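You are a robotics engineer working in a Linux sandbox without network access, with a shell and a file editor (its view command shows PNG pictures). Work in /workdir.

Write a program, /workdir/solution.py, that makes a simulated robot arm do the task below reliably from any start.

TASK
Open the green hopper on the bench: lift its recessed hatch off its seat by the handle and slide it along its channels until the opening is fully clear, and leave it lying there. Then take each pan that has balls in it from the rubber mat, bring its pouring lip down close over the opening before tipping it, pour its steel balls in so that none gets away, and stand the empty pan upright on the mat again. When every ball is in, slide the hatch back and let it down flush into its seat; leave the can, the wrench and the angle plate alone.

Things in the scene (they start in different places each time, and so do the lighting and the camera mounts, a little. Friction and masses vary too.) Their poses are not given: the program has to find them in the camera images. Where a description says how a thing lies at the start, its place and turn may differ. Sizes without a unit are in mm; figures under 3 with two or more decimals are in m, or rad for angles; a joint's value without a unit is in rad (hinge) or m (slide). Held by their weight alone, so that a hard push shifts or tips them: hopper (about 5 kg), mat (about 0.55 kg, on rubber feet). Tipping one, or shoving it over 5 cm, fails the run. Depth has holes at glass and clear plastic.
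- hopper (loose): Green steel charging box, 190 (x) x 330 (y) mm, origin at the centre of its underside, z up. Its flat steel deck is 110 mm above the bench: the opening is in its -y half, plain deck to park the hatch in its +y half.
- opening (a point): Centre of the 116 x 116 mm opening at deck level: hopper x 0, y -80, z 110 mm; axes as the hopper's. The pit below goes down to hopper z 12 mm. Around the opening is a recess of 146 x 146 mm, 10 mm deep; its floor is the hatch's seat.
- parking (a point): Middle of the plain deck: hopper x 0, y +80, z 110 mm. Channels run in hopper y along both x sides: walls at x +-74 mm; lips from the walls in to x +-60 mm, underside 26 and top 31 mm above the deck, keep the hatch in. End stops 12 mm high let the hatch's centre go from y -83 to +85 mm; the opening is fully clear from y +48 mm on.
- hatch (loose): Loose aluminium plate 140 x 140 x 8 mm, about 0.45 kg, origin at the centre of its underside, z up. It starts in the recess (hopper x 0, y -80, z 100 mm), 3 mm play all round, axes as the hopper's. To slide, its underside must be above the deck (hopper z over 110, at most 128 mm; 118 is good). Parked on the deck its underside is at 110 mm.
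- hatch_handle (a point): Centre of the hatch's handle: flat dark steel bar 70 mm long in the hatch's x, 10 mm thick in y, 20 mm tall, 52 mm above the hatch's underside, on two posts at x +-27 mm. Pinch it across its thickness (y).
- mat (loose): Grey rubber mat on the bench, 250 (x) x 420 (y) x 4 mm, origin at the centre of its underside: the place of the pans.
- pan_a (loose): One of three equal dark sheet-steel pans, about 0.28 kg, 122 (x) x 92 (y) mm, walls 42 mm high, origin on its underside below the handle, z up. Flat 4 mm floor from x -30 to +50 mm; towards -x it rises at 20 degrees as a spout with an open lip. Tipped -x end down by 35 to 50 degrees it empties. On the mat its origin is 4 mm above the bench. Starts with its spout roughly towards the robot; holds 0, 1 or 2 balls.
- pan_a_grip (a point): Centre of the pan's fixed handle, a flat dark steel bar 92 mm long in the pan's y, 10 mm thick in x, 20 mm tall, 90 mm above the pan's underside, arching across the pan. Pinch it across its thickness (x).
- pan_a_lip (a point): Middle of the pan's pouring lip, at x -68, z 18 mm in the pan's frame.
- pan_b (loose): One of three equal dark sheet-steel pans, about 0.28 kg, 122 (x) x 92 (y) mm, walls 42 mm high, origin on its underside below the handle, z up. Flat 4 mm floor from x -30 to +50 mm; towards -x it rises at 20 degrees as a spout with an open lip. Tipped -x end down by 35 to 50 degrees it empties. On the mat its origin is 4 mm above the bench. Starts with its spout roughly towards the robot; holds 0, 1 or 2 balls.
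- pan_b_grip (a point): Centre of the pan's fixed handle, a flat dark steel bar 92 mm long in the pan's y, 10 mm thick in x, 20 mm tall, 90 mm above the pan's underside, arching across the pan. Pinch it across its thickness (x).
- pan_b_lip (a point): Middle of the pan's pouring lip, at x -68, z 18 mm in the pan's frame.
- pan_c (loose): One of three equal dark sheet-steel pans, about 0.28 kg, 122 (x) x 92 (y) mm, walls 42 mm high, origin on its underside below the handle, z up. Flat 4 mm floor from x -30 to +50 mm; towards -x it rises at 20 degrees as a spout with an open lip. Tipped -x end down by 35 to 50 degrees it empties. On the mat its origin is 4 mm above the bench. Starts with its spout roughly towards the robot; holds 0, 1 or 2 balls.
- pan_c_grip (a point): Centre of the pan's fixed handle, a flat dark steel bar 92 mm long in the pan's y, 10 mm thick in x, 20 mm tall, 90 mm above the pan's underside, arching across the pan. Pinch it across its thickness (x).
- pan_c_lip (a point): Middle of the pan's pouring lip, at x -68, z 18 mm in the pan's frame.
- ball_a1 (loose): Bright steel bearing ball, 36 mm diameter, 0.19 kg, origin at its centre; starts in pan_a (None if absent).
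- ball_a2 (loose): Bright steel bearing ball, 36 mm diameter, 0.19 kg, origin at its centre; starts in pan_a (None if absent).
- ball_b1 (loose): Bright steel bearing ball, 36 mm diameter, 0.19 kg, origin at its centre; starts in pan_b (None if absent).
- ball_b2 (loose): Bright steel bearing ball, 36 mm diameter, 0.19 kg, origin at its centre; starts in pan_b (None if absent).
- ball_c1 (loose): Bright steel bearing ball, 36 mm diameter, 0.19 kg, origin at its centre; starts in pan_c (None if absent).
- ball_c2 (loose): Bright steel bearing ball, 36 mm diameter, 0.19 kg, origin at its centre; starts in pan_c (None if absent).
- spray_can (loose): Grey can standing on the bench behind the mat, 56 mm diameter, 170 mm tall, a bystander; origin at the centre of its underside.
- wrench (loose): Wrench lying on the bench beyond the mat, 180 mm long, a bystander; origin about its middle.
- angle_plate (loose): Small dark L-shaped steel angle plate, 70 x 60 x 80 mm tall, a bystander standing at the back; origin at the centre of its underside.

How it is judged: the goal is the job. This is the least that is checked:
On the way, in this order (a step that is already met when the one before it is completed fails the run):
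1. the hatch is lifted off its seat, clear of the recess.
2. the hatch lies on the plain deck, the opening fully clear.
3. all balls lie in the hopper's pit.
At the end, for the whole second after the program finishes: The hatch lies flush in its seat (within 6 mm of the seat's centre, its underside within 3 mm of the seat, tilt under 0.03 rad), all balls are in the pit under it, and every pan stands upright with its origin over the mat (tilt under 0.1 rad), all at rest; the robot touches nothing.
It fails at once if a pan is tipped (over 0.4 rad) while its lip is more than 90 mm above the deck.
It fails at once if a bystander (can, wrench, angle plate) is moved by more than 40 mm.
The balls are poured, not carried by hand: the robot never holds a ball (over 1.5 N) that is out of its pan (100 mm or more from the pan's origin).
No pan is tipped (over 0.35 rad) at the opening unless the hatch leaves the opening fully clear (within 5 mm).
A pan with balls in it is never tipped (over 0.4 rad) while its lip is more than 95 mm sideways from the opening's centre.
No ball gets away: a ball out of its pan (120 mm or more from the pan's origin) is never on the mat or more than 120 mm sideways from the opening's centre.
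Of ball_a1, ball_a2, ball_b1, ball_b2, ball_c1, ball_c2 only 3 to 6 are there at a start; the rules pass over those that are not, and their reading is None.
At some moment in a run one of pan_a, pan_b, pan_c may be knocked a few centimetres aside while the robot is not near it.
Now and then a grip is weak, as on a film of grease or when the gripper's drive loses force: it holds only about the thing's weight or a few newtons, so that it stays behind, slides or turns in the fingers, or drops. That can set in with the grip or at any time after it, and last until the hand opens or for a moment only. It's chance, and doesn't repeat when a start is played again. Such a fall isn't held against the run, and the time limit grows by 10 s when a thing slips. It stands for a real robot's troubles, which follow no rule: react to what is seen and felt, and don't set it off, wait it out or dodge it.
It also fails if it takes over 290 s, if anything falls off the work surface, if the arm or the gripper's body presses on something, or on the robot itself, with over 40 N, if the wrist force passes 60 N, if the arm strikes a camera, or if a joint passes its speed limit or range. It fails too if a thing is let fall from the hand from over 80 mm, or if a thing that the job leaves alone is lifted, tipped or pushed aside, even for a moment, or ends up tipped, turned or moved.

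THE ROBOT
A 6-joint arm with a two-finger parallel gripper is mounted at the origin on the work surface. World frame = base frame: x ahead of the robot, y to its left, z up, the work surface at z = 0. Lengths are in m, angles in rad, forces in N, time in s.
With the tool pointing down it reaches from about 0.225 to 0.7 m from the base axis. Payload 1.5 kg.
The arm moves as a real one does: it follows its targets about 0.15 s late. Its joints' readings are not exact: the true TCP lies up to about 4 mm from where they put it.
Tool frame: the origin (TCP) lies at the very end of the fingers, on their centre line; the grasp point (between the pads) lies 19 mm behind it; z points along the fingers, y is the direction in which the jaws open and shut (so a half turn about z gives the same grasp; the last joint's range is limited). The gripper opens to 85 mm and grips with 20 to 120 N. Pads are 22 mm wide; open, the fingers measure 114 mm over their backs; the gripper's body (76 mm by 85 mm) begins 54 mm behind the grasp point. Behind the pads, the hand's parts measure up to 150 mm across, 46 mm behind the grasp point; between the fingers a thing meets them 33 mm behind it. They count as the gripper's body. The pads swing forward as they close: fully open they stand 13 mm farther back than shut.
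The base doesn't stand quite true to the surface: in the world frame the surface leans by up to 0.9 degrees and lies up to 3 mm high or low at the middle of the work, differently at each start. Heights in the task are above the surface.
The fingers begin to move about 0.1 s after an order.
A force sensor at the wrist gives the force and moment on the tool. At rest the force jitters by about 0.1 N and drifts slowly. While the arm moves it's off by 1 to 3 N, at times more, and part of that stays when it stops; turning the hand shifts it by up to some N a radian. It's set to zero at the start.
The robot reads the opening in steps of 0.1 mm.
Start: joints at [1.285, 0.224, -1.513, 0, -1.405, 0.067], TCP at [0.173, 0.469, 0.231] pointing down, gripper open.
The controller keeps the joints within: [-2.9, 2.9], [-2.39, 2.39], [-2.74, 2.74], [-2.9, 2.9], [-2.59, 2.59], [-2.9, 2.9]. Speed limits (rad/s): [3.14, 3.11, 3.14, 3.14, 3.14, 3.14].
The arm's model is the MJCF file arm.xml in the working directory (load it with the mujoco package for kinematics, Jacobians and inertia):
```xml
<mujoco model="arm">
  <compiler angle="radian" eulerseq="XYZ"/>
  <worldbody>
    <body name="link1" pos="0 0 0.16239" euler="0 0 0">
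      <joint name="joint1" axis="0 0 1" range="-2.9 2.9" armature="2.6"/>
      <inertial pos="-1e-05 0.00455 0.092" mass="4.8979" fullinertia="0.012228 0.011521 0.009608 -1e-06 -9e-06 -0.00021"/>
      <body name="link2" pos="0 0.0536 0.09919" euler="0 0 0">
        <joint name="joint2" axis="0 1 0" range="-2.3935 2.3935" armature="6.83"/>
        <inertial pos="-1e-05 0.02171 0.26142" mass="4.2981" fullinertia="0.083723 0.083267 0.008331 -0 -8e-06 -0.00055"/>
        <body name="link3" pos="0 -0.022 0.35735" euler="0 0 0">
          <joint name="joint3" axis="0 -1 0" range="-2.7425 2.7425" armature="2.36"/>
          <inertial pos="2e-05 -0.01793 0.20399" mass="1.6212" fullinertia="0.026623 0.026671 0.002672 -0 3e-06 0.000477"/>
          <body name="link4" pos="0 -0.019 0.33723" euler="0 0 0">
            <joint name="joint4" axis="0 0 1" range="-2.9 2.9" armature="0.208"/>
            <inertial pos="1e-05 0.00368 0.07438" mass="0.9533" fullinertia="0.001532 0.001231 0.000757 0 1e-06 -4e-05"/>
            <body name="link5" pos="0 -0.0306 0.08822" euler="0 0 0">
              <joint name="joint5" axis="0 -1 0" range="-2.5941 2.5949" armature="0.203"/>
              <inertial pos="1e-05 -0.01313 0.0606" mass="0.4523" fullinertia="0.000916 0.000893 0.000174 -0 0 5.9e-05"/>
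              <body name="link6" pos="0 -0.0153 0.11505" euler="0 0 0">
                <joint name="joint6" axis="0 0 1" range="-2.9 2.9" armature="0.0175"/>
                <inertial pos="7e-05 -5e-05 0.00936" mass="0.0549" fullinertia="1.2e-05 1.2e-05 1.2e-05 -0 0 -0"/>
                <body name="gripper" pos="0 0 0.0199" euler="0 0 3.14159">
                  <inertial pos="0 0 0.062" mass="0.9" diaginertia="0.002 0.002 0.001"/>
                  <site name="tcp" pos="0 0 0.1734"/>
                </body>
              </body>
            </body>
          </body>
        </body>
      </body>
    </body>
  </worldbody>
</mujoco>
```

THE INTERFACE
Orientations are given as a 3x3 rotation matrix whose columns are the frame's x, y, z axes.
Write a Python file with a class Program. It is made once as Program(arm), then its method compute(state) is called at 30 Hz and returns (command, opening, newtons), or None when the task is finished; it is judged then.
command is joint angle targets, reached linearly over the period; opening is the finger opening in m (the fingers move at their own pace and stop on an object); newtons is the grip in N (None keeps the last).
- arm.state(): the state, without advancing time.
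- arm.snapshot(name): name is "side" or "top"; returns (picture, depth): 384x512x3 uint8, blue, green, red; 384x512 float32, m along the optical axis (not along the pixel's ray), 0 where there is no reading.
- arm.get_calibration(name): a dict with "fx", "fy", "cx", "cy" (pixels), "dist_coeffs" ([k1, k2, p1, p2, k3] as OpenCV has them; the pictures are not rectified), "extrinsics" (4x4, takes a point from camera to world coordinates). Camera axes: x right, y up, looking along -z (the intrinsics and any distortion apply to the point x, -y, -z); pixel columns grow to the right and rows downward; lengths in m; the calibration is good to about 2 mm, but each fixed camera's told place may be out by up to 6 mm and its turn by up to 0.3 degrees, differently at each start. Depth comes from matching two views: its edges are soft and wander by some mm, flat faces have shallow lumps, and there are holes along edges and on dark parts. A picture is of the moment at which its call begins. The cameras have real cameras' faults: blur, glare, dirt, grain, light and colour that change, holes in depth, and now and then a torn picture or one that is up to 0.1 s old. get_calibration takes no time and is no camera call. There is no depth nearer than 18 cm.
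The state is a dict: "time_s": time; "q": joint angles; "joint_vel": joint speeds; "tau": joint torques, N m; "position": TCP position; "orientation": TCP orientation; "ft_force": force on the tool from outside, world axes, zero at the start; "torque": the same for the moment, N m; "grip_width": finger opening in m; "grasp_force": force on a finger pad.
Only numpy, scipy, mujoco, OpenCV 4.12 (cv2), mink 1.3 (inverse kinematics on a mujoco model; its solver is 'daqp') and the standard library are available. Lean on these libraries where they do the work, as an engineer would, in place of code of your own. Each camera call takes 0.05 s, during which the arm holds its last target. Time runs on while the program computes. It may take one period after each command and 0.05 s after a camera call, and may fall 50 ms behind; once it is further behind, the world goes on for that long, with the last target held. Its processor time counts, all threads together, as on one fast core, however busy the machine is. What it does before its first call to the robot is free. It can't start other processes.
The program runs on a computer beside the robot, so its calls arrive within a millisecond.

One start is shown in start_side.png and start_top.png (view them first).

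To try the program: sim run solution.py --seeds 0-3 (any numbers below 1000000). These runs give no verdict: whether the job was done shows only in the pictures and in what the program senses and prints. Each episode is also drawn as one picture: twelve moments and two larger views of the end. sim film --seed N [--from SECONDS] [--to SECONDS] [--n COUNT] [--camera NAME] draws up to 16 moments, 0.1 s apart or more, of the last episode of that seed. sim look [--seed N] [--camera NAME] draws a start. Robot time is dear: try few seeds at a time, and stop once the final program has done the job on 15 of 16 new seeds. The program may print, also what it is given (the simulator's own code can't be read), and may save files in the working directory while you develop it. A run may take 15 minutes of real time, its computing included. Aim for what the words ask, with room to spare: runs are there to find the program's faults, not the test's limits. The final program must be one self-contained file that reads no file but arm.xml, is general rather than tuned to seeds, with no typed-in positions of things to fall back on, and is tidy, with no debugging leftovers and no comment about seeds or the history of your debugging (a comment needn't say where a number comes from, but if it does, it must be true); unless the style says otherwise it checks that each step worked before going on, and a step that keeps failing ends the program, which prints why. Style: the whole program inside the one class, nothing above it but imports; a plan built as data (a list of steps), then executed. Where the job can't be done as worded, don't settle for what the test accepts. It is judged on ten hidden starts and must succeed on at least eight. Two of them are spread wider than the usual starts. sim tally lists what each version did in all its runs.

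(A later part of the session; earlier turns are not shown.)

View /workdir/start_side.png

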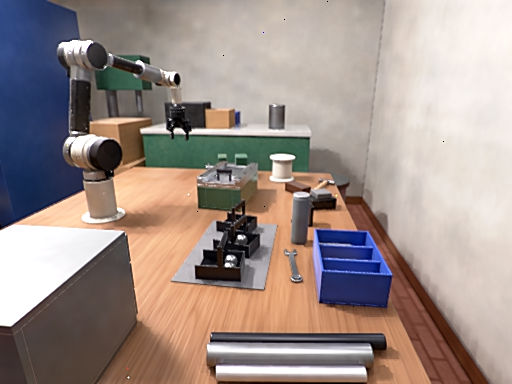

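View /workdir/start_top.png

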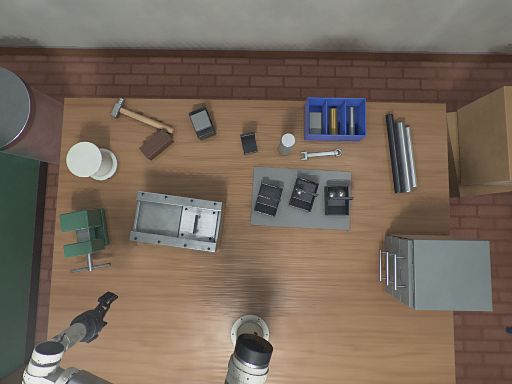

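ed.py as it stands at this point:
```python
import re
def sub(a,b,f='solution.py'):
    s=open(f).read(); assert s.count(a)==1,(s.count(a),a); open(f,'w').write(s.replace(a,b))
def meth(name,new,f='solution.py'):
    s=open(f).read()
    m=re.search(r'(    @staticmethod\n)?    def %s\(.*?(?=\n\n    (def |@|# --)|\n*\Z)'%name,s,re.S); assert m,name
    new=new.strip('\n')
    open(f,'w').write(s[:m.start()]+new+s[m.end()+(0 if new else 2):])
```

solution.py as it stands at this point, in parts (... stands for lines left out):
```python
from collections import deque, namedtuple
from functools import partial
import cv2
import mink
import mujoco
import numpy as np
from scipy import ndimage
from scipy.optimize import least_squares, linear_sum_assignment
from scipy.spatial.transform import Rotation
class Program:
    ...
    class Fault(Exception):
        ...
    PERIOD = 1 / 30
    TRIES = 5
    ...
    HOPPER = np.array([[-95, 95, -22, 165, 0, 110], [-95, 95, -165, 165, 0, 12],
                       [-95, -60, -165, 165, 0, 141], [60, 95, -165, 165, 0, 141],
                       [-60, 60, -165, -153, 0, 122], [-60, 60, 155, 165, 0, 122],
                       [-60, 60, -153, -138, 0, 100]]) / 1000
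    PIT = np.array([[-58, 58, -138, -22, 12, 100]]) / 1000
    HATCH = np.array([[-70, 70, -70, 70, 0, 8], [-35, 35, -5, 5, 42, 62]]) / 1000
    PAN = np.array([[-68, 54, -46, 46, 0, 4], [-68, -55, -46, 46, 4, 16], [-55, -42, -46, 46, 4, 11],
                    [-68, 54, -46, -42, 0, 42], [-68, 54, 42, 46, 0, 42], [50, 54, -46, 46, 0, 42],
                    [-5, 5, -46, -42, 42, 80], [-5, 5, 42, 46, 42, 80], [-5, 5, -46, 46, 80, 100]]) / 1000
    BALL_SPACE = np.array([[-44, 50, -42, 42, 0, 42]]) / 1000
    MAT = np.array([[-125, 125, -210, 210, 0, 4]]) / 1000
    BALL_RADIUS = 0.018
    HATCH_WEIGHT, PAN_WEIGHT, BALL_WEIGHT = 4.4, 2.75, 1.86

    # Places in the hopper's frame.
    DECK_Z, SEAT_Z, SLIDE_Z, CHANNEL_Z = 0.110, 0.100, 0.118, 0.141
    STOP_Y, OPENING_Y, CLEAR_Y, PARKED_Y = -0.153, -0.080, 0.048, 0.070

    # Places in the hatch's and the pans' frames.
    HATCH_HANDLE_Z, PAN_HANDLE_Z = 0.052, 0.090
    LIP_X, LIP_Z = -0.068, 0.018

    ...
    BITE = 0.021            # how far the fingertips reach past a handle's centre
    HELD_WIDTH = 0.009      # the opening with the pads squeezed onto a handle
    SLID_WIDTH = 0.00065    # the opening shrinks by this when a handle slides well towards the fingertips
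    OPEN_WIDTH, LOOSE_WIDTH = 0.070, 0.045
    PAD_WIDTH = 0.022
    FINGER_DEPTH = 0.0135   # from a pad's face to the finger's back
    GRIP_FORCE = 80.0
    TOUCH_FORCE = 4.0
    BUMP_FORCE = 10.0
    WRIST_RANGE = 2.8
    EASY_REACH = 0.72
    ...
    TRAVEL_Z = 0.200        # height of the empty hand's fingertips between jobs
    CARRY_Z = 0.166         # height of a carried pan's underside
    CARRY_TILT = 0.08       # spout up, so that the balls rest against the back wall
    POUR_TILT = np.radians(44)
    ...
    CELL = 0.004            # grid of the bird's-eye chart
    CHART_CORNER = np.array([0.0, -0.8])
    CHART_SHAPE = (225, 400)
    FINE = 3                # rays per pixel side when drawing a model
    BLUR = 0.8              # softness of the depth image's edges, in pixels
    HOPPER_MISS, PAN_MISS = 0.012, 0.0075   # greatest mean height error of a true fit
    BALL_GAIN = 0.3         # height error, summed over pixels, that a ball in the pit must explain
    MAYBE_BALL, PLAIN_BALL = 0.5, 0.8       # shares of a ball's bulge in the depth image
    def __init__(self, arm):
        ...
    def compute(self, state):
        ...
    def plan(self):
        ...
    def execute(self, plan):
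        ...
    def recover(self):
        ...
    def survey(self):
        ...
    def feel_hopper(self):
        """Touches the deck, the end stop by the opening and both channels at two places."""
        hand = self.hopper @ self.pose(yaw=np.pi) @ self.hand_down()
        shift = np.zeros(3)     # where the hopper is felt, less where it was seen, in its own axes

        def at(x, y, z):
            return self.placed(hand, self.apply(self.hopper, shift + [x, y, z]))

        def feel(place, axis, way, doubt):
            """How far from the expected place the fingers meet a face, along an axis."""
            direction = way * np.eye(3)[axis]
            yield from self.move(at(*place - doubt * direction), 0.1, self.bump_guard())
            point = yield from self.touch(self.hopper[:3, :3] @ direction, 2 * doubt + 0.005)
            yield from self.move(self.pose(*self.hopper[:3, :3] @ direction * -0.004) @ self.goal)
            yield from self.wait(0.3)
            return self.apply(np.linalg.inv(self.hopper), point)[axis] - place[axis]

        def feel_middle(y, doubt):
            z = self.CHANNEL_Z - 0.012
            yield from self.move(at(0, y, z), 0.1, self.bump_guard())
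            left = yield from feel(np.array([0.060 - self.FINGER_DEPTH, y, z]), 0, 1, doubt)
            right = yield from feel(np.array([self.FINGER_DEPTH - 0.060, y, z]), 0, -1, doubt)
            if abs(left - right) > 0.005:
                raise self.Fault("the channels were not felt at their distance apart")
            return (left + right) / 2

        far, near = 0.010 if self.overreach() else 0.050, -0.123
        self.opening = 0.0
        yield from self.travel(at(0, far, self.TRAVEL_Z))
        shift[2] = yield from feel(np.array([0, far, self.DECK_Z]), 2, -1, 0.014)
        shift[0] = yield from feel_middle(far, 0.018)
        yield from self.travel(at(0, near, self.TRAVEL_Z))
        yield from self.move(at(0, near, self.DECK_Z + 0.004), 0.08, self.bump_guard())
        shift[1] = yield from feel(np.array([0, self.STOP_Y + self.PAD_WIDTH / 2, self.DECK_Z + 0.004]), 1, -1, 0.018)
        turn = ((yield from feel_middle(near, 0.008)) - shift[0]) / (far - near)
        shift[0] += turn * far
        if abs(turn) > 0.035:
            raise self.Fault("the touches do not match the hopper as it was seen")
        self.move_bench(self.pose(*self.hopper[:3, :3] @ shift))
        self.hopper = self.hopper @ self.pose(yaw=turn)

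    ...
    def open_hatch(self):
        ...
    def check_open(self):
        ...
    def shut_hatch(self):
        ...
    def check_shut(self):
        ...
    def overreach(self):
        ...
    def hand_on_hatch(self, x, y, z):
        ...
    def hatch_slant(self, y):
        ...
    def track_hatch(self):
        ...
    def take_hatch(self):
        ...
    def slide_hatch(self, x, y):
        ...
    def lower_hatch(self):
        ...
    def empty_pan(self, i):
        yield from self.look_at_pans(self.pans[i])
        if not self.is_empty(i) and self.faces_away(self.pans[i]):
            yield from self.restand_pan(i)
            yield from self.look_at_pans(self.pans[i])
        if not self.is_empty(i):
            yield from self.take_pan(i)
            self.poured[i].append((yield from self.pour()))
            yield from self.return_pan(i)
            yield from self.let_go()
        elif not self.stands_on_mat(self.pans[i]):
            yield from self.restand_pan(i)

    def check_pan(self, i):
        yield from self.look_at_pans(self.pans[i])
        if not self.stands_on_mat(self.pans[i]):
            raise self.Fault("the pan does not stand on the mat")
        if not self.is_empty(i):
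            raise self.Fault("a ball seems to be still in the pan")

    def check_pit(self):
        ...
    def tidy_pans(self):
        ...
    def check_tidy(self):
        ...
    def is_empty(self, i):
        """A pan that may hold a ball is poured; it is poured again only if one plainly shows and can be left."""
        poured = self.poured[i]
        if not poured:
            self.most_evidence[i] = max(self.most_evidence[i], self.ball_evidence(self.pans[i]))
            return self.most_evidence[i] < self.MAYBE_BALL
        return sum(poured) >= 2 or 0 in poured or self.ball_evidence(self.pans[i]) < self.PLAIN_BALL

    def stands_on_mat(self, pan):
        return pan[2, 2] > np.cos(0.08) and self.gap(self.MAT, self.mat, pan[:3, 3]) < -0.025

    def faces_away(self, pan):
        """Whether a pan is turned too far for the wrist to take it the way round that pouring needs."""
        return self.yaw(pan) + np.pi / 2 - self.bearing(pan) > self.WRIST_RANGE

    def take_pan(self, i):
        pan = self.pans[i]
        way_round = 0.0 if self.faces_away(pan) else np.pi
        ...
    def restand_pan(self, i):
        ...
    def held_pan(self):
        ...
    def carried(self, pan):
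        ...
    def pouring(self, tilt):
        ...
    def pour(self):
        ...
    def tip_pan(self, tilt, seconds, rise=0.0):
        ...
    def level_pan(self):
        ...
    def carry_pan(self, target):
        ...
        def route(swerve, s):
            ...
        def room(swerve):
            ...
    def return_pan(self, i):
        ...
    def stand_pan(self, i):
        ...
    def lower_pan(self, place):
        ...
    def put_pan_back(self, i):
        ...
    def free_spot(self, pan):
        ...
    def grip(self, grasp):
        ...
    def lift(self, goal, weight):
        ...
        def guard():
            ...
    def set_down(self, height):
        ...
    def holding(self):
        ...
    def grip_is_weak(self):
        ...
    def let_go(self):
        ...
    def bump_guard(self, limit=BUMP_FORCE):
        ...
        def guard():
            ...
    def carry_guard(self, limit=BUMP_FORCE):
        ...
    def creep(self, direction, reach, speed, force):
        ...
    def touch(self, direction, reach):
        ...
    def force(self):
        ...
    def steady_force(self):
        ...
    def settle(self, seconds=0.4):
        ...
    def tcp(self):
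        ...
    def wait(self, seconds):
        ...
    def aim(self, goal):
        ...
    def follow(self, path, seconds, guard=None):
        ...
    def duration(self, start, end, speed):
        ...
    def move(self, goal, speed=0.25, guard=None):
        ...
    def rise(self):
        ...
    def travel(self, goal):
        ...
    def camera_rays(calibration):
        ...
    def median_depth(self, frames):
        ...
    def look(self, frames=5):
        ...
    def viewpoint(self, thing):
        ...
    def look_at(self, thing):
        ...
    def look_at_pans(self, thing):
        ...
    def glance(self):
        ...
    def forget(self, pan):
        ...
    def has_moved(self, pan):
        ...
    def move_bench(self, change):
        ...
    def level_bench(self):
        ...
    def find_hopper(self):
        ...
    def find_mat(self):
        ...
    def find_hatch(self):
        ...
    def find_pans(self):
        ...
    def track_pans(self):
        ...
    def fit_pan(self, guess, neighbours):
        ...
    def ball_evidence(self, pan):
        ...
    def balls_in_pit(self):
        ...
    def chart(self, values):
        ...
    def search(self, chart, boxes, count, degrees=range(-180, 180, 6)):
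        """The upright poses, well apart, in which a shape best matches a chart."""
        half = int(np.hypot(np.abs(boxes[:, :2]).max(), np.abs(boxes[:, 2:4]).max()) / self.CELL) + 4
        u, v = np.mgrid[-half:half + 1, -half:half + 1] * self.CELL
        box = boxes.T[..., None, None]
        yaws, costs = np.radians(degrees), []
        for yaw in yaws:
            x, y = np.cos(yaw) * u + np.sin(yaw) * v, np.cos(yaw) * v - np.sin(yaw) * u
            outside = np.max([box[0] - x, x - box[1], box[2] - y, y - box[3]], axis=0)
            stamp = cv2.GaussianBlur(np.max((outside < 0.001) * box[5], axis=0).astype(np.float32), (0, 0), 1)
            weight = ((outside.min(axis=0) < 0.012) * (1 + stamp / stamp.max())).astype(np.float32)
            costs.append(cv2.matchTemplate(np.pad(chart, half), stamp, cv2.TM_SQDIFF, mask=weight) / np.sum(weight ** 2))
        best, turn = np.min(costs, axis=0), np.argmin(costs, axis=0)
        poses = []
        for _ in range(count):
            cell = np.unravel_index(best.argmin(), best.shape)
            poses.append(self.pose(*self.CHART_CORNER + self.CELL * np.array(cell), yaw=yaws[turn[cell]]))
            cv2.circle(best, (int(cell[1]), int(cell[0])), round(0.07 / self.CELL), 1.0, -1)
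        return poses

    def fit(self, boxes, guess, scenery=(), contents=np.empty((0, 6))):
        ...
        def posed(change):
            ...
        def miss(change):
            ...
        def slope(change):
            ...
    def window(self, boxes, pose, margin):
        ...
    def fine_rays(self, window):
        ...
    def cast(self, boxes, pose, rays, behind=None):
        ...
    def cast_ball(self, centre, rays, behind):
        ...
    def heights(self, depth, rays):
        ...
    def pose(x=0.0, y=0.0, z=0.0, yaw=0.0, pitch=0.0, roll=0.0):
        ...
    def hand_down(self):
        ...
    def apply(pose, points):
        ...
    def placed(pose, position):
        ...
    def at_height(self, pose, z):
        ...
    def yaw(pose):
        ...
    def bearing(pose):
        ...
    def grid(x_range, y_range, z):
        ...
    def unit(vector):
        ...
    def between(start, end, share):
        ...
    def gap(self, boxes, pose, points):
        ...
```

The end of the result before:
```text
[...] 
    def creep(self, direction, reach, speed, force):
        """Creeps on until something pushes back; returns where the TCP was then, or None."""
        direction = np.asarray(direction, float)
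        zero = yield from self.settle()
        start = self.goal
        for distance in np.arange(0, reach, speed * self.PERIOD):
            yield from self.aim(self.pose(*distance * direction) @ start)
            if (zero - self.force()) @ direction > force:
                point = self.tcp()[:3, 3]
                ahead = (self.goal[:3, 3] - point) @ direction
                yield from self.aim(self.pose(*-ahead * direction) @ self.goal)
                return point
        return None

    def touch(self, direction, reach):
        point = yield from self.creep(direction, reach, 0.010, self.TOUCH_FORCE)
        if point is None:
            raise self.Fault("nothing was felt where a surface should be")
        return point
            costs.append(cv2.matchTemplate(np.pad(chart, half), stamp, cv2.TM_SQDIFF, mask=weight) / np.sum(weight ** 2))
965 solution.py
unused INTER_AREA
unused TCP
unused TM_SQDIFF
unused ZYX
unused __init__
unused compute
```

```bash
cd /workdir; cat > e9.py <<'E'
from ed import *
meth('stands_on_mat','''
    def stands_on_mat(self, pan):
        """Whether a pan, which is found only if it stands upright, has its origin well inside the mat."""
        return self.gap(self.MAT, self.mat, pan[:3, 3]) < -0.025
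''')
sub("it is poured again only if one plainly shows and can be left.","again only if one plainly shows and the weighing allows it.")
sub("[0.060 - self.FINGER_DEPTH","[self.CHANNEL_X - self.FINGER_DEPTH")
sub("self.FINGER_DEPTH - 0.060","self.FINGER_DEPTH - self.CHANNEL_X")
sub("    DECK_Z, SEAT_Z,","    CHANNEL_X = 0.060\n    DECK_Z, SEAT_Z,")
sub("far, near = 0.010 if self.overreach() else 0.050, -0.123","far = 0.010 if self.overreach() else 0.050      # hopper y, on the plain deck\n        near = -0.123                                   # between the hatch's handle and the end stop")
sub("            costs.append(cv2.matchTemplate(np.pad(chart, half), stamp, cv2.TM_SQDIFF, mask=weight) / np.sum(weight ** 2))","            cost = cv2.matchTemplate(np.pad(chart, half), stamp, cv2.TM_SQDIFF, mask=weight)\n            costs.append(cost / np.sum(weight ** 2))")
E
python e9.py; sed -n 562,720p solution.py; grep -oP '^    def \w+' solution.py | sort | uniq -d; sim run solution.py --seeds 100-107
```

```text
            raise self.Fault("nothing was felt where a surface should be")
        return point

    def force(self):
        return self.forces[-1] @ self.bench[:3, :3]

    def steady_force(self):
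        return np.mean(self.forces, axis=0) @ self.bench[:3, :3]

    def settle(self, seconds=0.4):
        """Lets the arm come to rest and returns the force on the hand."""
        yield from self.wait(seconds)
        return self.steady_force()

    # ------------------------------------------------------------------ the arm

    def tcp(self):
        world = np.eye(4)
        world[:3, :3], world[:3, 3] = self.state["orientation"], self.state["position"]
        return np.linalg.inv(self.bench) @ world

    def wait(self, seconds):
        for _ in range(round(seconds / self.PERIOD)):
            yield

    def aim(self, goal):
        """Sends the hand to a nearby pose for one period."""
        self.joints.update(self.command)
        self.tcp_task.set_target(mink.SE3.from_matrix(self.bench @ goal))
        for _ in range(3):
            change = mink.solve_ik(self.joints, [self.tcp_task], 1.0, "daqp", damping=1e-5, limits=self.limits)
            self.joints.integrate_inplace(change, 1.0)
        if np.linalg.norm(self.tcp_task.compute_error(self.joints)) > 0.005:
            raise self.Fault("the place is out of the arm's reach")
        self.goal = goal
        periods = int(np.abs(self.joints.q - self.command).max() / (2.4 * self.PERIOD)) + 1
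        for self.command in np.linspace(self.command, self.joints.q, periods + 1)[1:]:
            yield

    def follow(self, path, seconds, guard=None):
        """Runs smoothly along path(0..1). Stops dead if the guard names a trouble, gently on a weak grip."""
        t, pace = 0.0, 1.0
        while t < 1 and pace > 0:
            t = min(t + pace * self.PERIOD / seconds, 1)
            yield from self.aim(path(t ** 3 * (10 - 15 * t + 6 * t * t)))
            trouble = guard and guard()
            if trouble:
                yield from self.aim(self.tcp())
                raise self.Fault(trouble)
            if pace < 1 or (self.needs_firm_grip and self.grip_is_weak()):
                pace -= 0.125
        if pace < 1:
            raise self.Fault("the grip has gone weak")

    def duration(self, start, end, speed):
        distance = np.linalg.norm(end[:3, 3] - start[:3, 3])
        angle = Rotation.from_matrix(start[:3, :3].T @ end[:3, :3]).magnitude()
        return max(distance / speed, 2.2 * np.sqrt(distance), angle / 0.9, np.sqrt(angle), 0.1)

    def move(self, goal, speed=0.25, guard=None):
        yield from self.follow(partial(self.between, self.goal, goal), self.duration(self.goal, goal, speed), guard)

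    def rise(self):
        if self.goal[2, 3] < self.TRAVEL_Z:
            yield from self.move(self.at_height(self.goal, self.TRAVEL_Z))

    def travel(self, goal):
        """Takes the empty hand to a pose by way of a height that clears the things on the bench."""
        yield from self.rise()
        turn = self.yaw(goal @ np.linalg.inv(self.goal)) - self.bearing(goal) + self.bearing(self.goal)
        if abs(self.command[5] - turn) > self.WRIST_RANGE:      # the short way round is barred: unwind first
            yield from self.move(self.goal @ self.pose(yaw=-self.command[5]))
        yield from self.move(self.at_height(goal, max(goal[2, 3], self.TRAVEL_Z)), guard=self.bump_guard(20))
        yield from self.move(goal, guard=self.bump_guard(20))

    # ------------------------------------------------------------------ the camera

    @staticmethod
    def camera_rays(calibration):
        """The camera's place and each pixel's ray, scaled to unit depth."""
        matrix = np.array([[calibration["fx"], 0, calibration["cx"]],
                           [0, calibration["fy"], calibration["cy"]], [0, 0, 1]])
        pixels = np.dstack(np.meshgrid(np.arange(512.0), np.arange(384.0)))
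        flat = cv2.undistortPoints(pixels.reshape(-1, 1, 2), matrix, np.array(calibration["dist_coeffs"]))
        rays = np.dstack([flat.reshape(pixels.shape), np.ones(pixels.shape[:2])]) * [1, -1, -1]
        mount = np.array(calibration["extrinsics"])
        return mount[:3, 3], rays @ mount[:3, :3].T

    def median_depth(self, frames):
        shots = [self.arm.snapshot("top") for _ in range(frames)]
        self.picture = np.mean([s[0] for s in shots], axis=0)
        depths = np.sort([np.where(depth > 0, depth, np.nan) for _, depth in shots], axis=0)
        count = np.isfinite(depths).sum(axis=0)
        return np.take_along_axis(depths, np.array([np.maximum(count - 1, 0) // 2, count // 2]), 0).mean(axis=0)

    def look(self, frames=5):
        yield from self.wait(0.3)
        self.cloud = self.eye + self.rays * self.median_depth(frames)[..., None]

    def viewpoint(self, thing):
        """A place between a thing and the base where the hand does not hide it from the camera."""
        place = thing[:2, 3]
        return self.pose(*np.clip(np.linalg.norm(place) - 0.24, 0.27, 0.42) * self.unit(place), self.TRAVEL_Z)

    def look_at(self, thing):
        yield from self.travel(self.viewpoint(thing) @ self.pose(yaw=np.pi) @ self.hand_down())
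        yield from self.look()

    def look_at_pans(self, thing):
        """Finds the pans anew, from in front of a thing or, if one is hidden, from the hopper's side."""
        yield from self.look_at(thing)
        try:
            self.track_pans()
        except self.Fault:
            yield from self.look_at(self.hopper)
            self.track_pans()

    def glance(self):
        """Refreshes those parts of the last look that the arm does not hide."""
        cloud = self.eye + self.rays * self.median_depth(2)[..., None]
        hidden = ndimage.maximum_filter((cloud[..., 2] > 0.125) | (self.cloud[..., 2] > 0.125), 9)
        self.cloud = np.where((hidden | np.isnan(cloud[..., 2]))[..., None], self.cloud, cloud)

    def forget(self, pan):
        """Takes a pan that has been picked up out of the last look."""
        self.cloud[self.gap(self.PAN, pan, self.cloud) < 0.012, 2] = 0.0

    def has_moved(self, pan):
        """Whether what can be seen round a pan's place differs from the last look."""
        window, near = self.window(self.PAN, pan, 0.03)
        before = self.cloud
        self.glance()
        changed = near & (np.abs(self.cloud - before)[window][..., 2] > 0.02)
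        return changed.sum() > 30

    def move_bench(self, change):
        self.bench = self.bench @ change
        self.goal = np.linalg.inv(change) @ self.goal

    def level_bench(self):
        """Fits a plane to the bench top and makes it the bench frame's z = 0."""
        points = self.cloud[np.abs(self.cloud[..., 2]) < 0.03]
        points = points[(points[:, 0] > 0.1) & (np.linalg.norm(points, axis=1) < 0.85)]
        middle = points[:, :2].mean(axis=0)
        terms = np.c_[points[:, :2] - middle, np.ones(len(points))]
        keep = np.ones(len(points), bool)
        for _ in range(4):
            plane = np.linalg.lstsq(terms[keep], points[keep, 2], rcond=None)[0]
            miss = points[:, 2] - terms @ plane
            keep = np.abs(miss) < 2.5 * miss[keep].std()
        lean = self.pose(*middle, pitch=-plane[0], roll=plane[1]) @ self.pose(*-middle)
        self.move_bench(lean)
        to_bench = np.linalg.inv(self.pose(z=plane[2]) @ lean)
        self.eye, self.cloud = self.apply(to_bench, self.eye), self.apply(to_bench, self.cloud)
        self.rays = self.rays @ to_bench[:3, :3].T

    def find_hopper(self):
        shut = np.vstack([self.HOPPER, self.HATCH + np.repeat([0, self.OPENING_Y, self.SEAT_Z], 2)])
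        guess, = self.search(self.chart(self.cloud[..., 2].clip(0, 0.2)), shut, 1)
seed 100: ran (157.94 s, 4.62 s of it while the program computed)
  peaks (forces smoothed over 0.04 s; joint_speed as a share of its limit): {'wrist_N': 10.64, 'joint_speed': 0.65}
  printed:
    Pan 1 has moved by 11 mm.
    3 balls were felt to leave the pans; 3 are seen in the pit.
    Done: the balls are in, the hatch is shut and the pans stand on the mat.
seed 101: ran (182.17 s, 3.65 s of it while the program computed)
  peaks (forces smoothed over 0.04 s; joint_speed as a share of its limit): {'wrist_N': 14.26, 'joint_speed': 0.66}
  printed:
    open the hatch, try 1: the grip is weak
    open the hatch, try 2: the grip is weak
    6 balls were felt to leave the pans; 6 are seen in the pit.
    Done: the balls are in, the hatch is shut and the pans stand on the mat.
seed 102: ran (132.27 s, 3.52 s of it while the program computed)
  peaks (forces smoothed over 0.04 s; joint_speed as a share of its limit): {'wrist_N': 12.12, 'joint_speed': 0.66}
  printed:
    4 balls were felt to leave the pans; 4 are seen in the pit.
    Done: the balls are in, the hatch is shut and the pans stand on the mat.
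seed 103: ran (174.35 s, 4.17 s of it while the program computed)
  peaks (forces smoothed over 0.04 s; joint_speed as a share of its limit): {'wrist_N': 11.38, 'joint_speed': 0.65}
  printed:
    empty pan 2, try 1: a ball seems to be still in the pan
    empty pan 3, try 1: the handle did not come up with the hand
    4 balls were felt to leave the pans; 4 are seen in the pit.
    Done: the balls are in, the hatch is shut and the pans stand on the mat.
seed 104: ran (143.08 s, 3.75 s of it while the program computed)
  peaks (forces smoothed over 0.04 s; joint_speed as a share of its limit): {'wrist_N': 10.12, 'joint_speed': 0.66}
  printed:
    open the hatch, try 1: the grip is weak
    4 balls were felt to leave the pans; 4 are seen in the pit.
    Done: the balls are in, the hatch is shut and the pans stand on the mat.
seed 105: ran (158.48 s, 4.7 s of it while the program computed)
  peaks (forces smoothed over 0.04 s; joint_speed as a share of its limit): {'wrist_N': 10.11, 'joint_speed': 0.67}
  printed:
    Pan 3 has moved by 15 mm.
    3 balls were felt to leave the pans; 3 are seen in the pit.
    Done: the balls are in, the hatch is shut and the pans stand on the mat.
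seed 106: ran (159.51 s, 5.09 s of it while the program computed)
  peaks (forces smoothed over 0.04 s; joint_speed as a share of its limit): {'wrist_N': 8.78, 'joint_speed': 0.64}
  printed:
    Pan 2 has moved by 28 mm.
    5 balls were felt to leave the pans; 5 are seen in the pit.
    Done: the balls are in, the hatch is shut and the pans stand on the mat.
seed 107: ran (173.62 s, 3.7 s of it while the program computed)
  peaks (forces smoothed over 0.04 s; joint_speed as a share of its limit): {'wrist_N': 9.85, 'joint_speed': 0.67}
  printed:
    empty pan 3, try 1: the grip is weak
    6 balls were felt to leave the pans; 6 are seen in the pit.
    Done: the balls are in, the hatch is shut and the pans stand on the mat.
seed 100 drawn, picture: /workdir/pics/film_56_100.png
seed 101 drawn, picture: /workdir/pics/film_56_101.png
seed 102 drawn, picture: /workdir/pics/film_56_102.png
seed 103 drawn, picture: /workdir/pics/film_56_103.png
seed 104 drawn, picture: /workdir/pics/film_56_104.png
seed 105 drawn, picture: /workdir/pics/film_56_105.png
seed 106 drawn, picture: /workdir/pics/film_56_106.png
seed 107 drawn, picture: /workdir/pics/film_56_107.png
8 run
```

```bash
cd /workdir; sim run solution.py --seeds 108-115 | grep -v drawn; python - <<'E'
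import cv2,glob,numpy as np
T=[]
for s in range(100,116):
    im=cv2.imread(sorted(glob.glob(f'pics/film_*_{s}.png'))[-1])[795:985,130:470]
    im=cv2.resize(cv2.convertScaleAbs(im,alpha=1.3),None,fx=2.6,fy=2.6,interpolation=cv2.INTER_CUBIC);cv2.putText(im,str(s),(5,480),0,1,(0,0,0),2);T.append(im)
for n,o in(('a',0),('b',8)): cv2.imwrite(f'pics/{n}.png',np.vstack([np.hstack(T[o+k:o+k+2]) for k in range(0,8,2)]))
E
```

View /workdir/pics/a.png

View /workdir/pics/b.png

```text
seed 108: ran (158.14 s, 5.16 s of it while the program computed)
  peaks (forces smoothed over 0.04 s; joint_speed as a share of its limit): {'wrist_N': 13.43, 'joint_speed': 0.66}
  printed:
    Pan 1 has moved by 37 mm.
    6 balls were felt to leave the pans; 6 are seen in the pit.
    Done: the balls are in, the hatch is shut and the pans stand on the mat.
seed 109: ran (158.3 s, 3.58 s of it while the program computed)
  peaks (forces smoothed over 0.04 s; joint_speed as a share of its limit): {'wrist_N': 9.95, 'joint_speed': 0.69}
  printed:
    6 balls were felt to leave the pans; 6 are seen in the pit.
    Done: the balls are in, the hatch is shut and the pans stand on the mat.
seed 110: ran (145.37 s, 5.32 s of it while the program computed)
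  peaks (forces smoothed over 0.04 s; joint_speed as a share of its limit): {'wrist_N': 12.27, 'joint_speed': 0.63}
  printed:
    Pan 2 has moved by 49 mm.
    empty pan 3, try 1: the grip is weak
    3 balls were felt to leave the pans; 3 are seen in the pit.
    Done: the balls are in, the hatch is shut and the pans stand on the mat.
seed 111: ran (157.79 s, 5.41 s of it while the program computed)
  peaks (forces smoothed over 0.04 s; joint_speed as a share of its limit): {'wrist_N': 9.73, 'joint_speed': 0.66}
  printed:
    Pan 2 has moved by 13 mm.
    4 balls were felt to leave the pans; 4 are seen in the pit.
    Done: the balls are in, the hatch is shut and the pans stand on the mat.
seed 112: ran (162.72 s, 5.01 s of it while the program computed)
  peaks (forces smoothed over 0.04 s; joint_speed as a share of its limit): {'wrist_N': 9.65, 'joint_speed': 0.67}
  printed:
    Pan 1 has moved by 41 mm.
    5 balls were felt to leave the pans; 5 are seen in the pit.
    Done: the balls are in, the hatch is shut and the pans stand on the mat.
seed 113: ran (158.53 s, 3.58 s of it while the program computed)
  peaks (forces smoothed over 0.04 s; joint_speed as a share of its limit): {'wrist_N': 15.16, 'joint_speed': 0.69}
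  printed:
    4 balls were felt to leave the pans; 4 are seen in the pit.
    Done: the balls are in, the hatch is shut and the pans stand on the mat.
seed 114: ran (140.85 s, 3.82 s of it while the program computed)
  peaks (forces smoothed over 0.04 s; joint_speed as a share of its limit): {'wrist_N': 12.31, 'joint_speed': 0.67}
  printed:
    3 balls were felt to leave the pans; 3 are seen in the pit.
    shut the hatch, try 1: the handle did not come up with the hand
    Done: the balls are in, the hatch is shut and the pans stand on the mat.
seed 115: ran (157.14 s, 5.09 s of it while the program computed)
  peaks (forces smoothed over 0.04 s; joint_speed as a share of its limit): {'wrist_N': 11.01, 'joint_speed': 0.64}
  printed:
    6 balls were felt to leave the pans; 6 are seen in the pit.
    Done: the balls are in, the hatch is shut and the pans stand on the mat.
8 run
```

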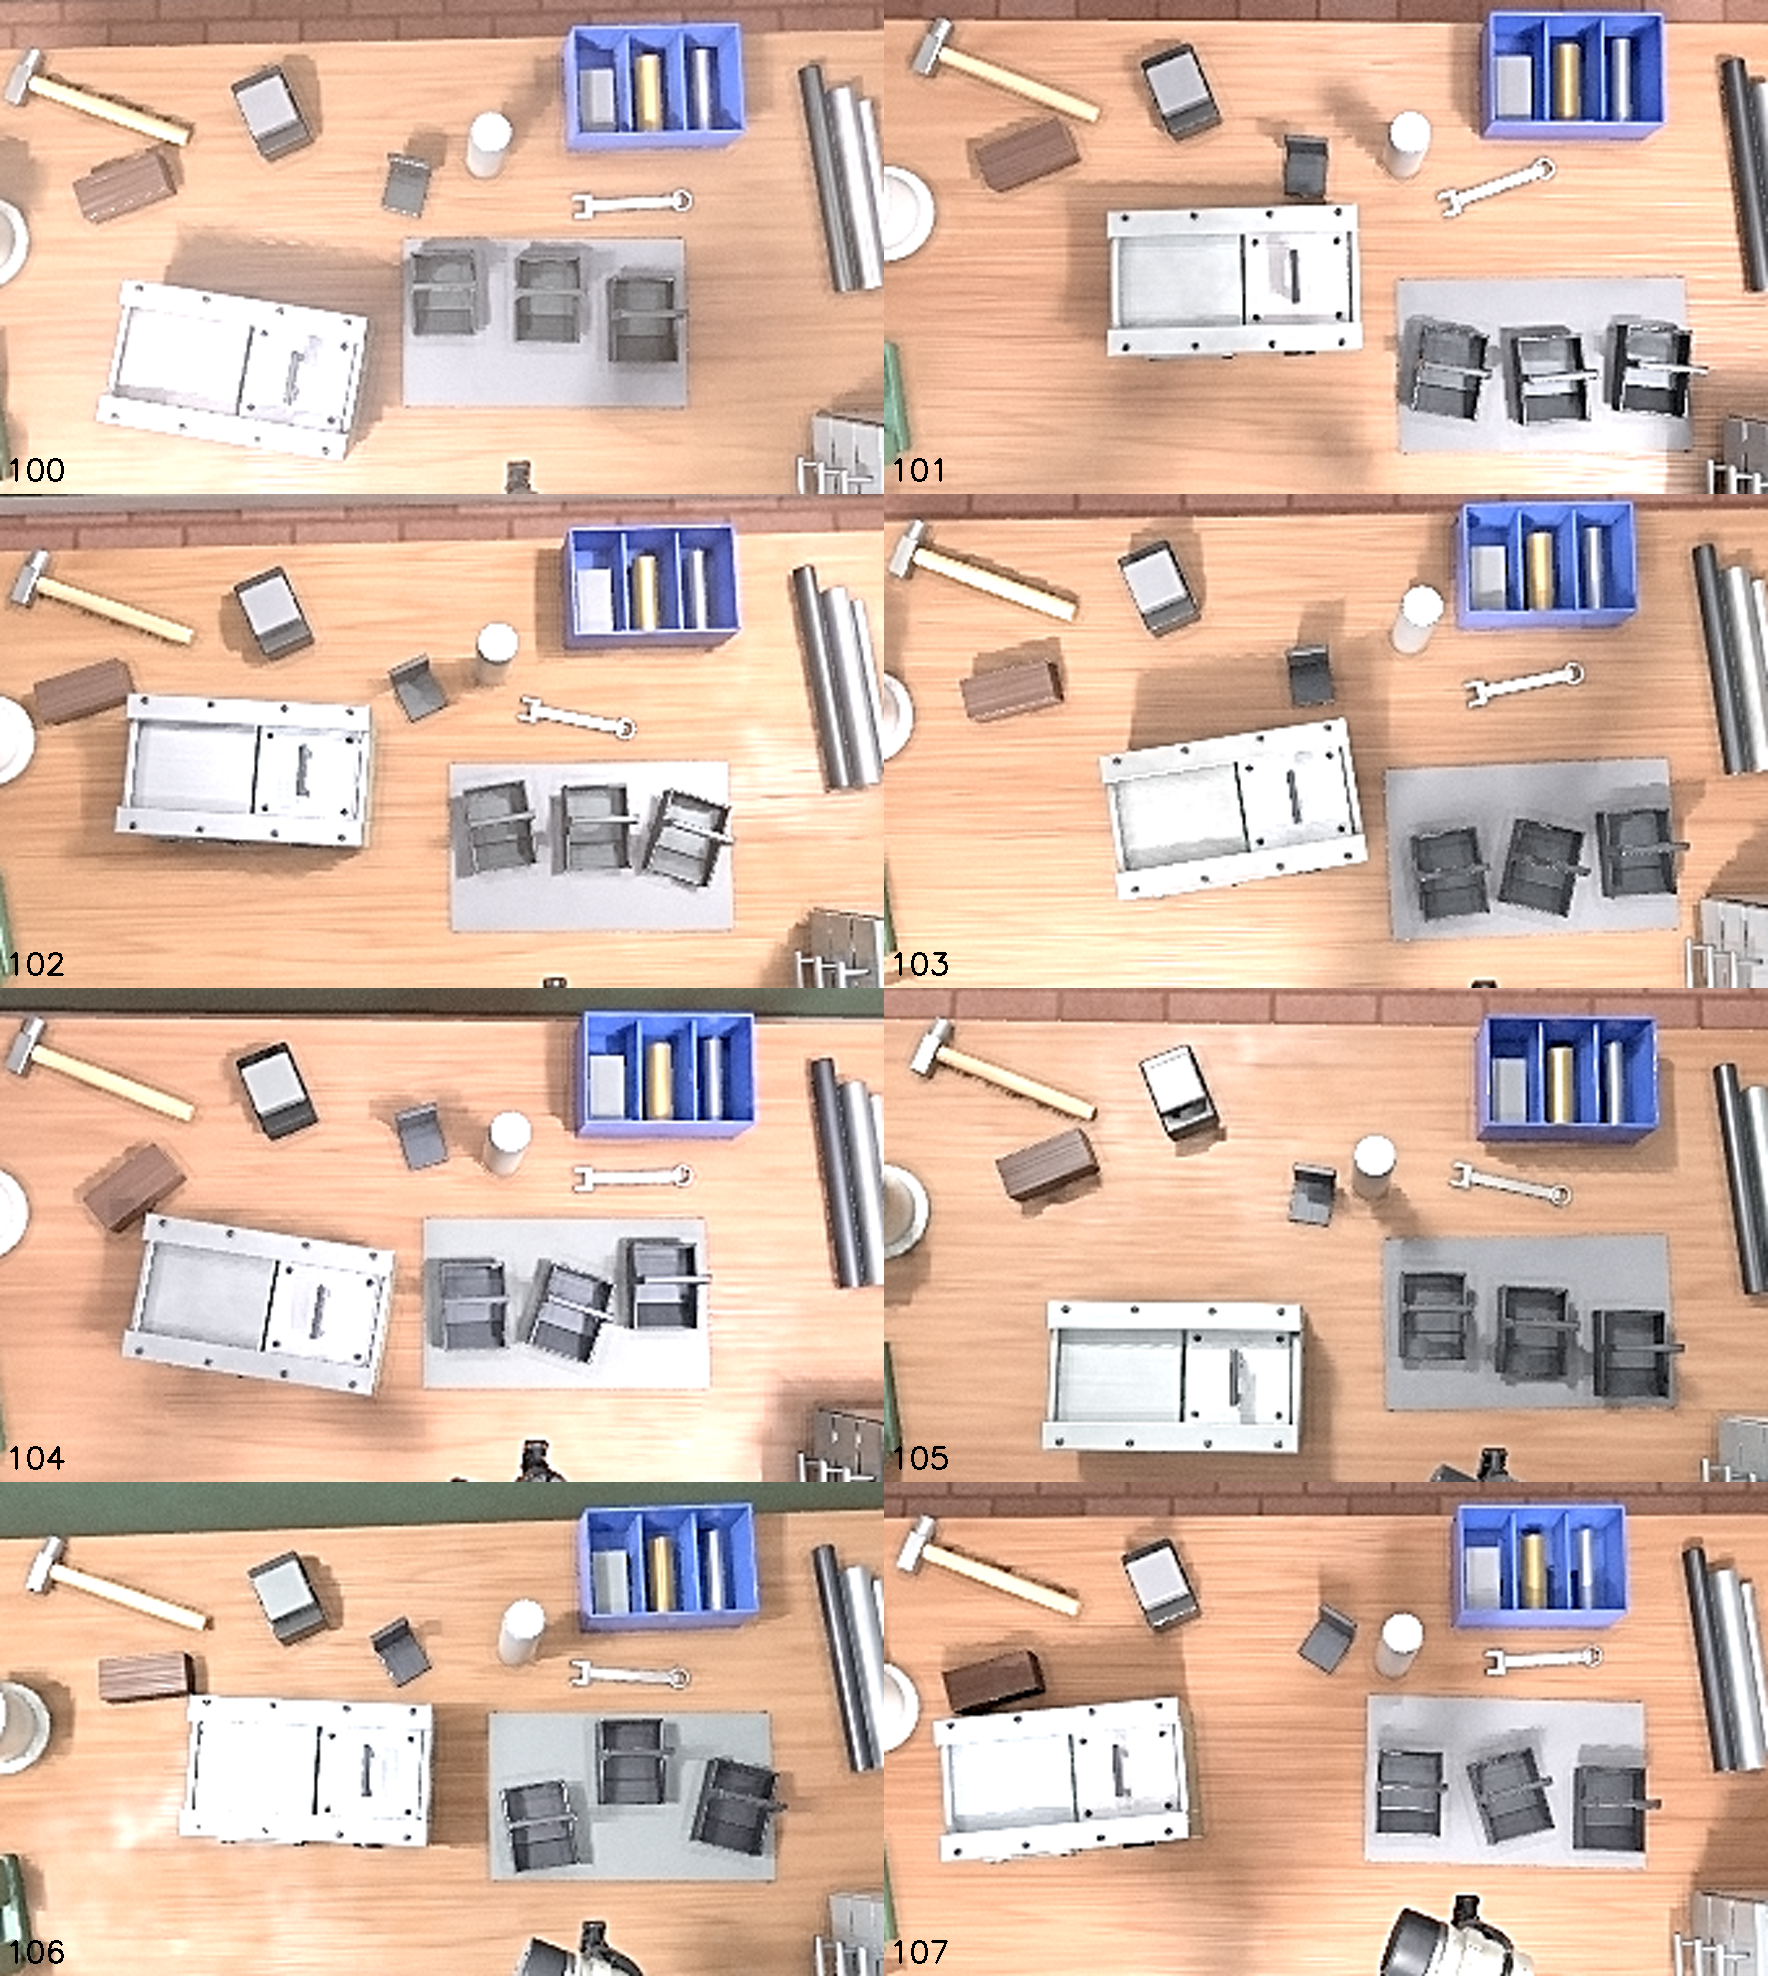

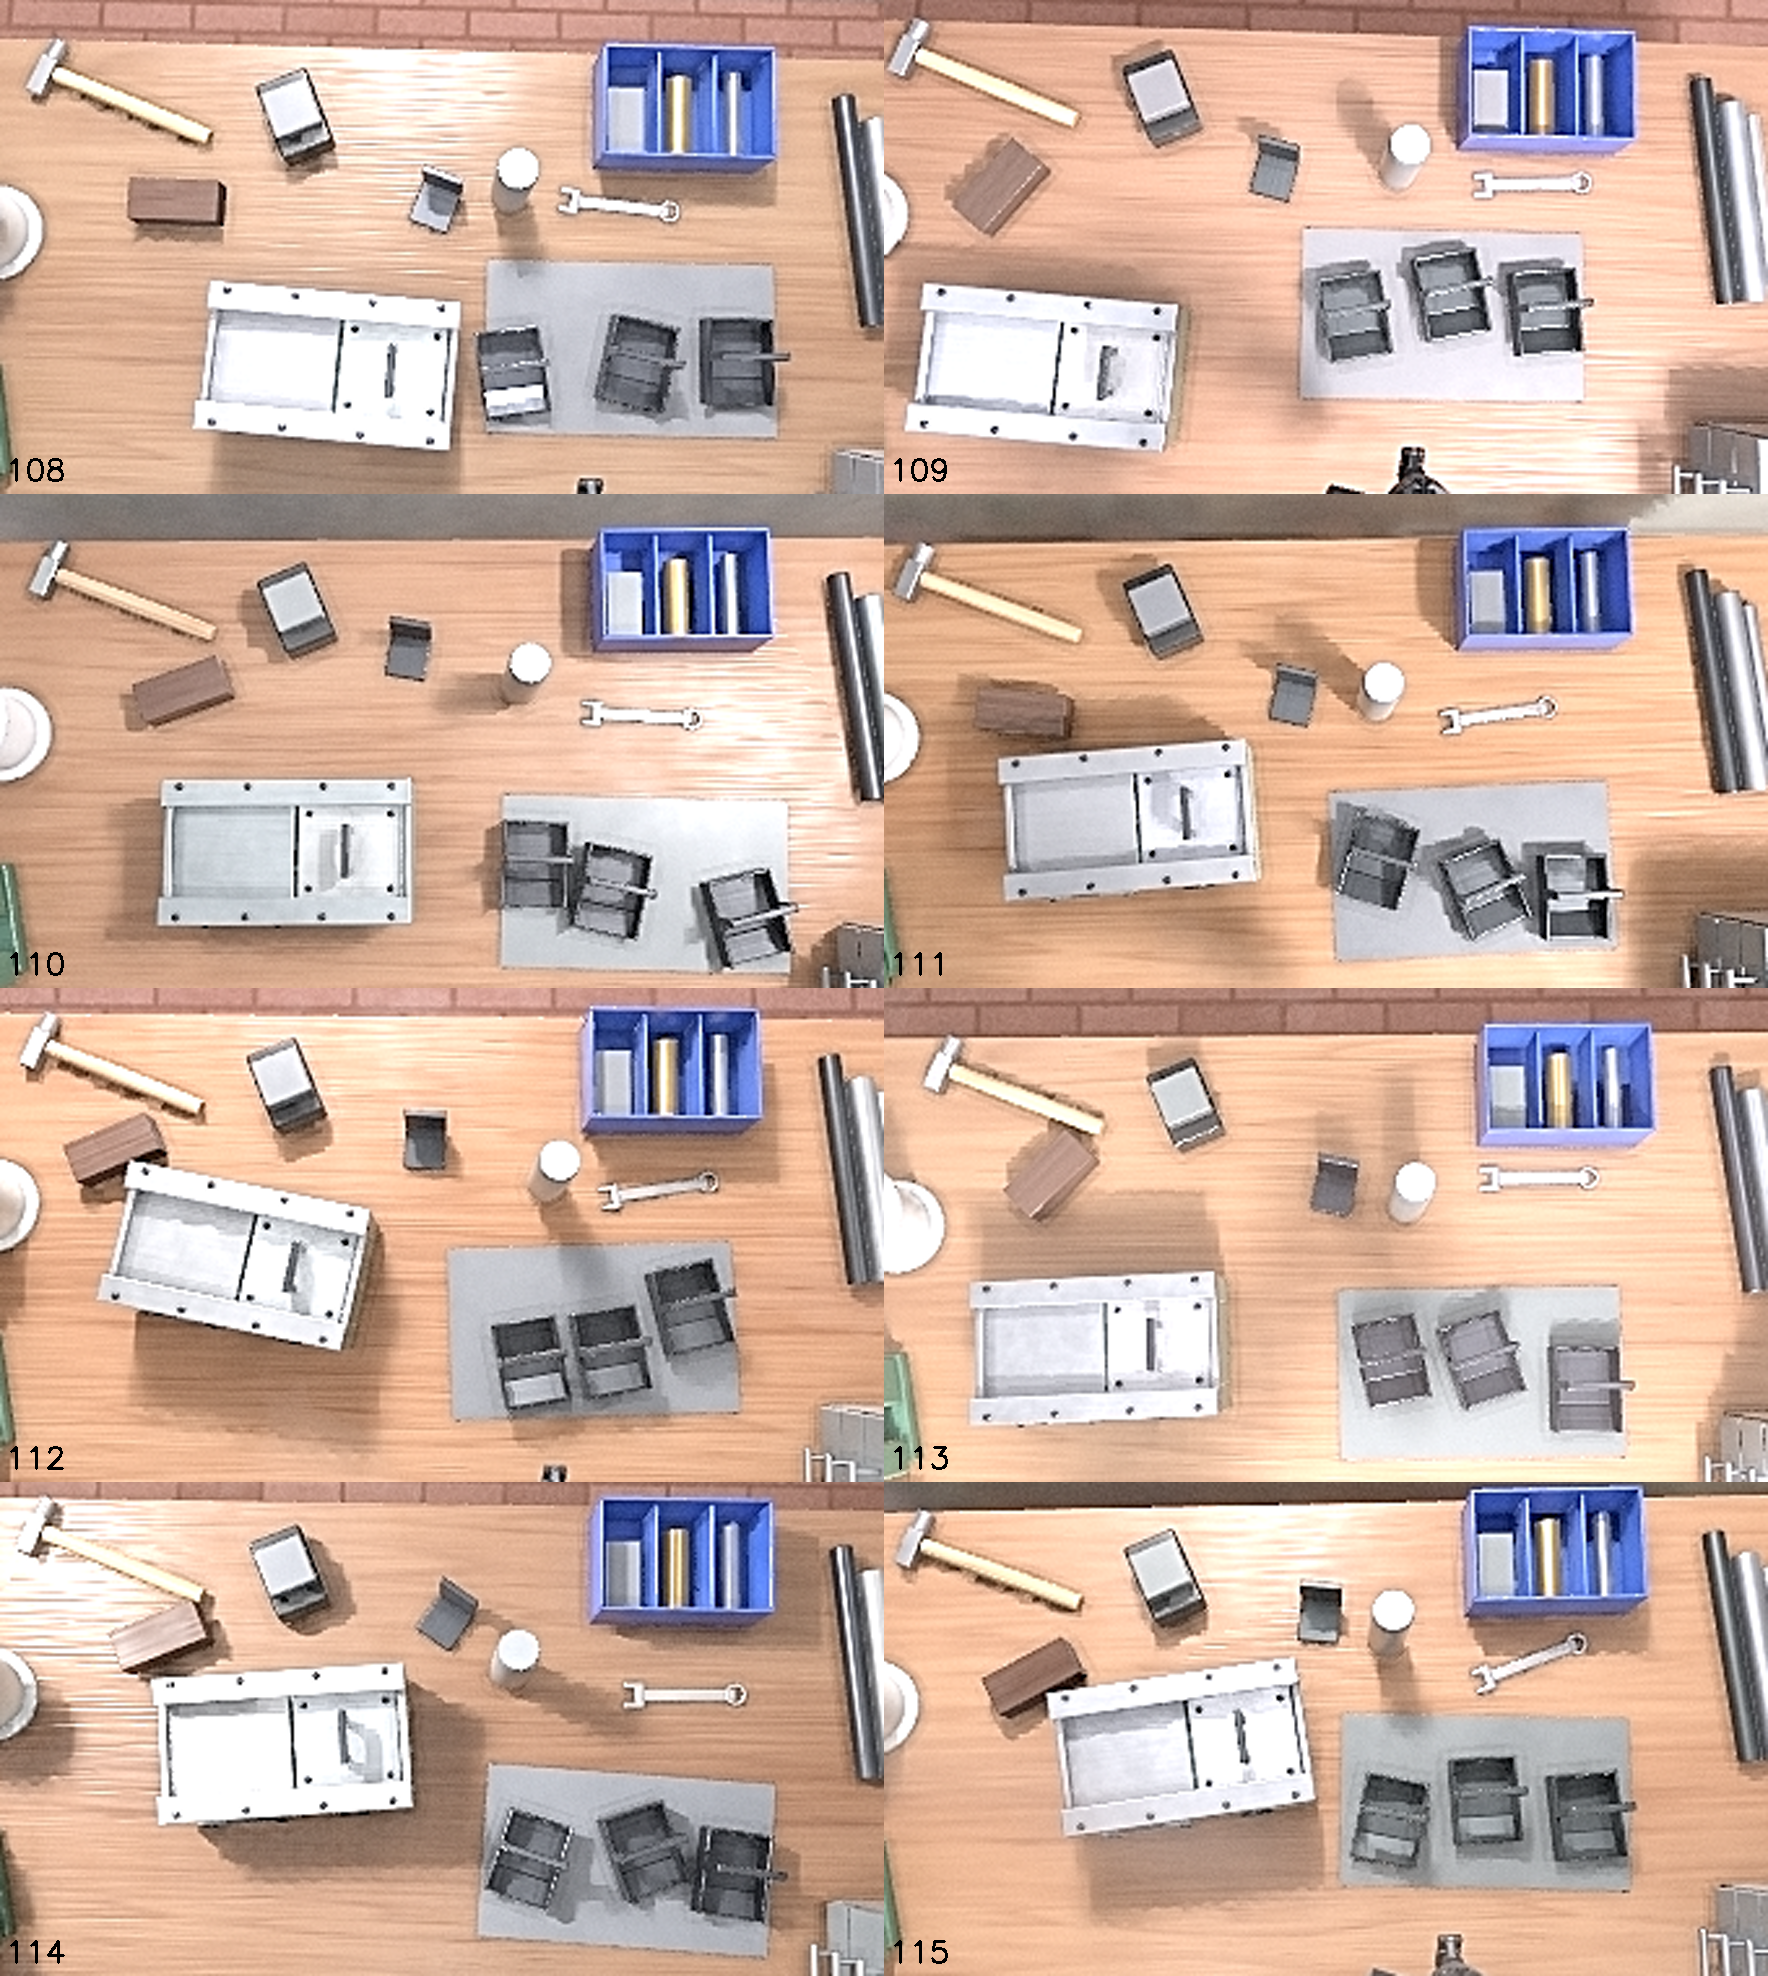

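```bash
cd /workdir; mkdir -p scratch; for f in *.py cap.out; do [ $f != solution.py ] && mv $f scratch/; done; rm -rf __pycache__; grep -n "note\|seed\|pickle\|open(" solution.py; sim tally; ls
```

```text
231:    def check_open(self):
version 1, cap.py: 8 runs, on seeds 0-7; peak wrist force 0 N, highest fall 0 mm, largest shift of a thing to be left alone 0 mm
version 2, dev.py: 1 runs, on seeds 0; peak wrist force 14 N, highest fall 1 mm, largest shift of a thing to be left alone 0 mm
version 3, dev.py: 4 runs, on seeds 0-3; peak wrist force 14 N, highest fall 105 mm, largest shift of a thing to be left alone 0 mm
version 4, cap.py: 20 runs, on seeds 8-27; peak wrist force 0 N, highest fall 0 mm, largest shift of a thing to be left alone 0 mm
version 5, dev.py: 4 runs, on seeds 4-7; peak wrist force 16 N, highest fall 104 mm, largest shift of a thing to be left alone 0 mm
version 6, inj.py: 4 runs, on seeds 3-5,7; peak wrist force 18 N, highest fall 119 mm, largest shift of a thing to be left alone 0 mm
version 7, inj.py: 4 runs, on seeds 3-5,7; peak wrist force 43 N, highest fall 131 mm, largest shift of a thing to be left alone 0 mm
version 8, inj.py: 3 runs, on seeds 2-3,6; peak wrist force 17 N, highest fall 104 mm, largest shift of a thing to be left alone 0 mm
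version 9, solution.py as it stands: 16 runs, on seeds 100-115; peak wrist force 15 N, highest fall 113 mm, largest shift of a thing to be left alone 0 mm
arm.xml
data
pics
scratch
solution.py
start_side.png
start_top.png
```

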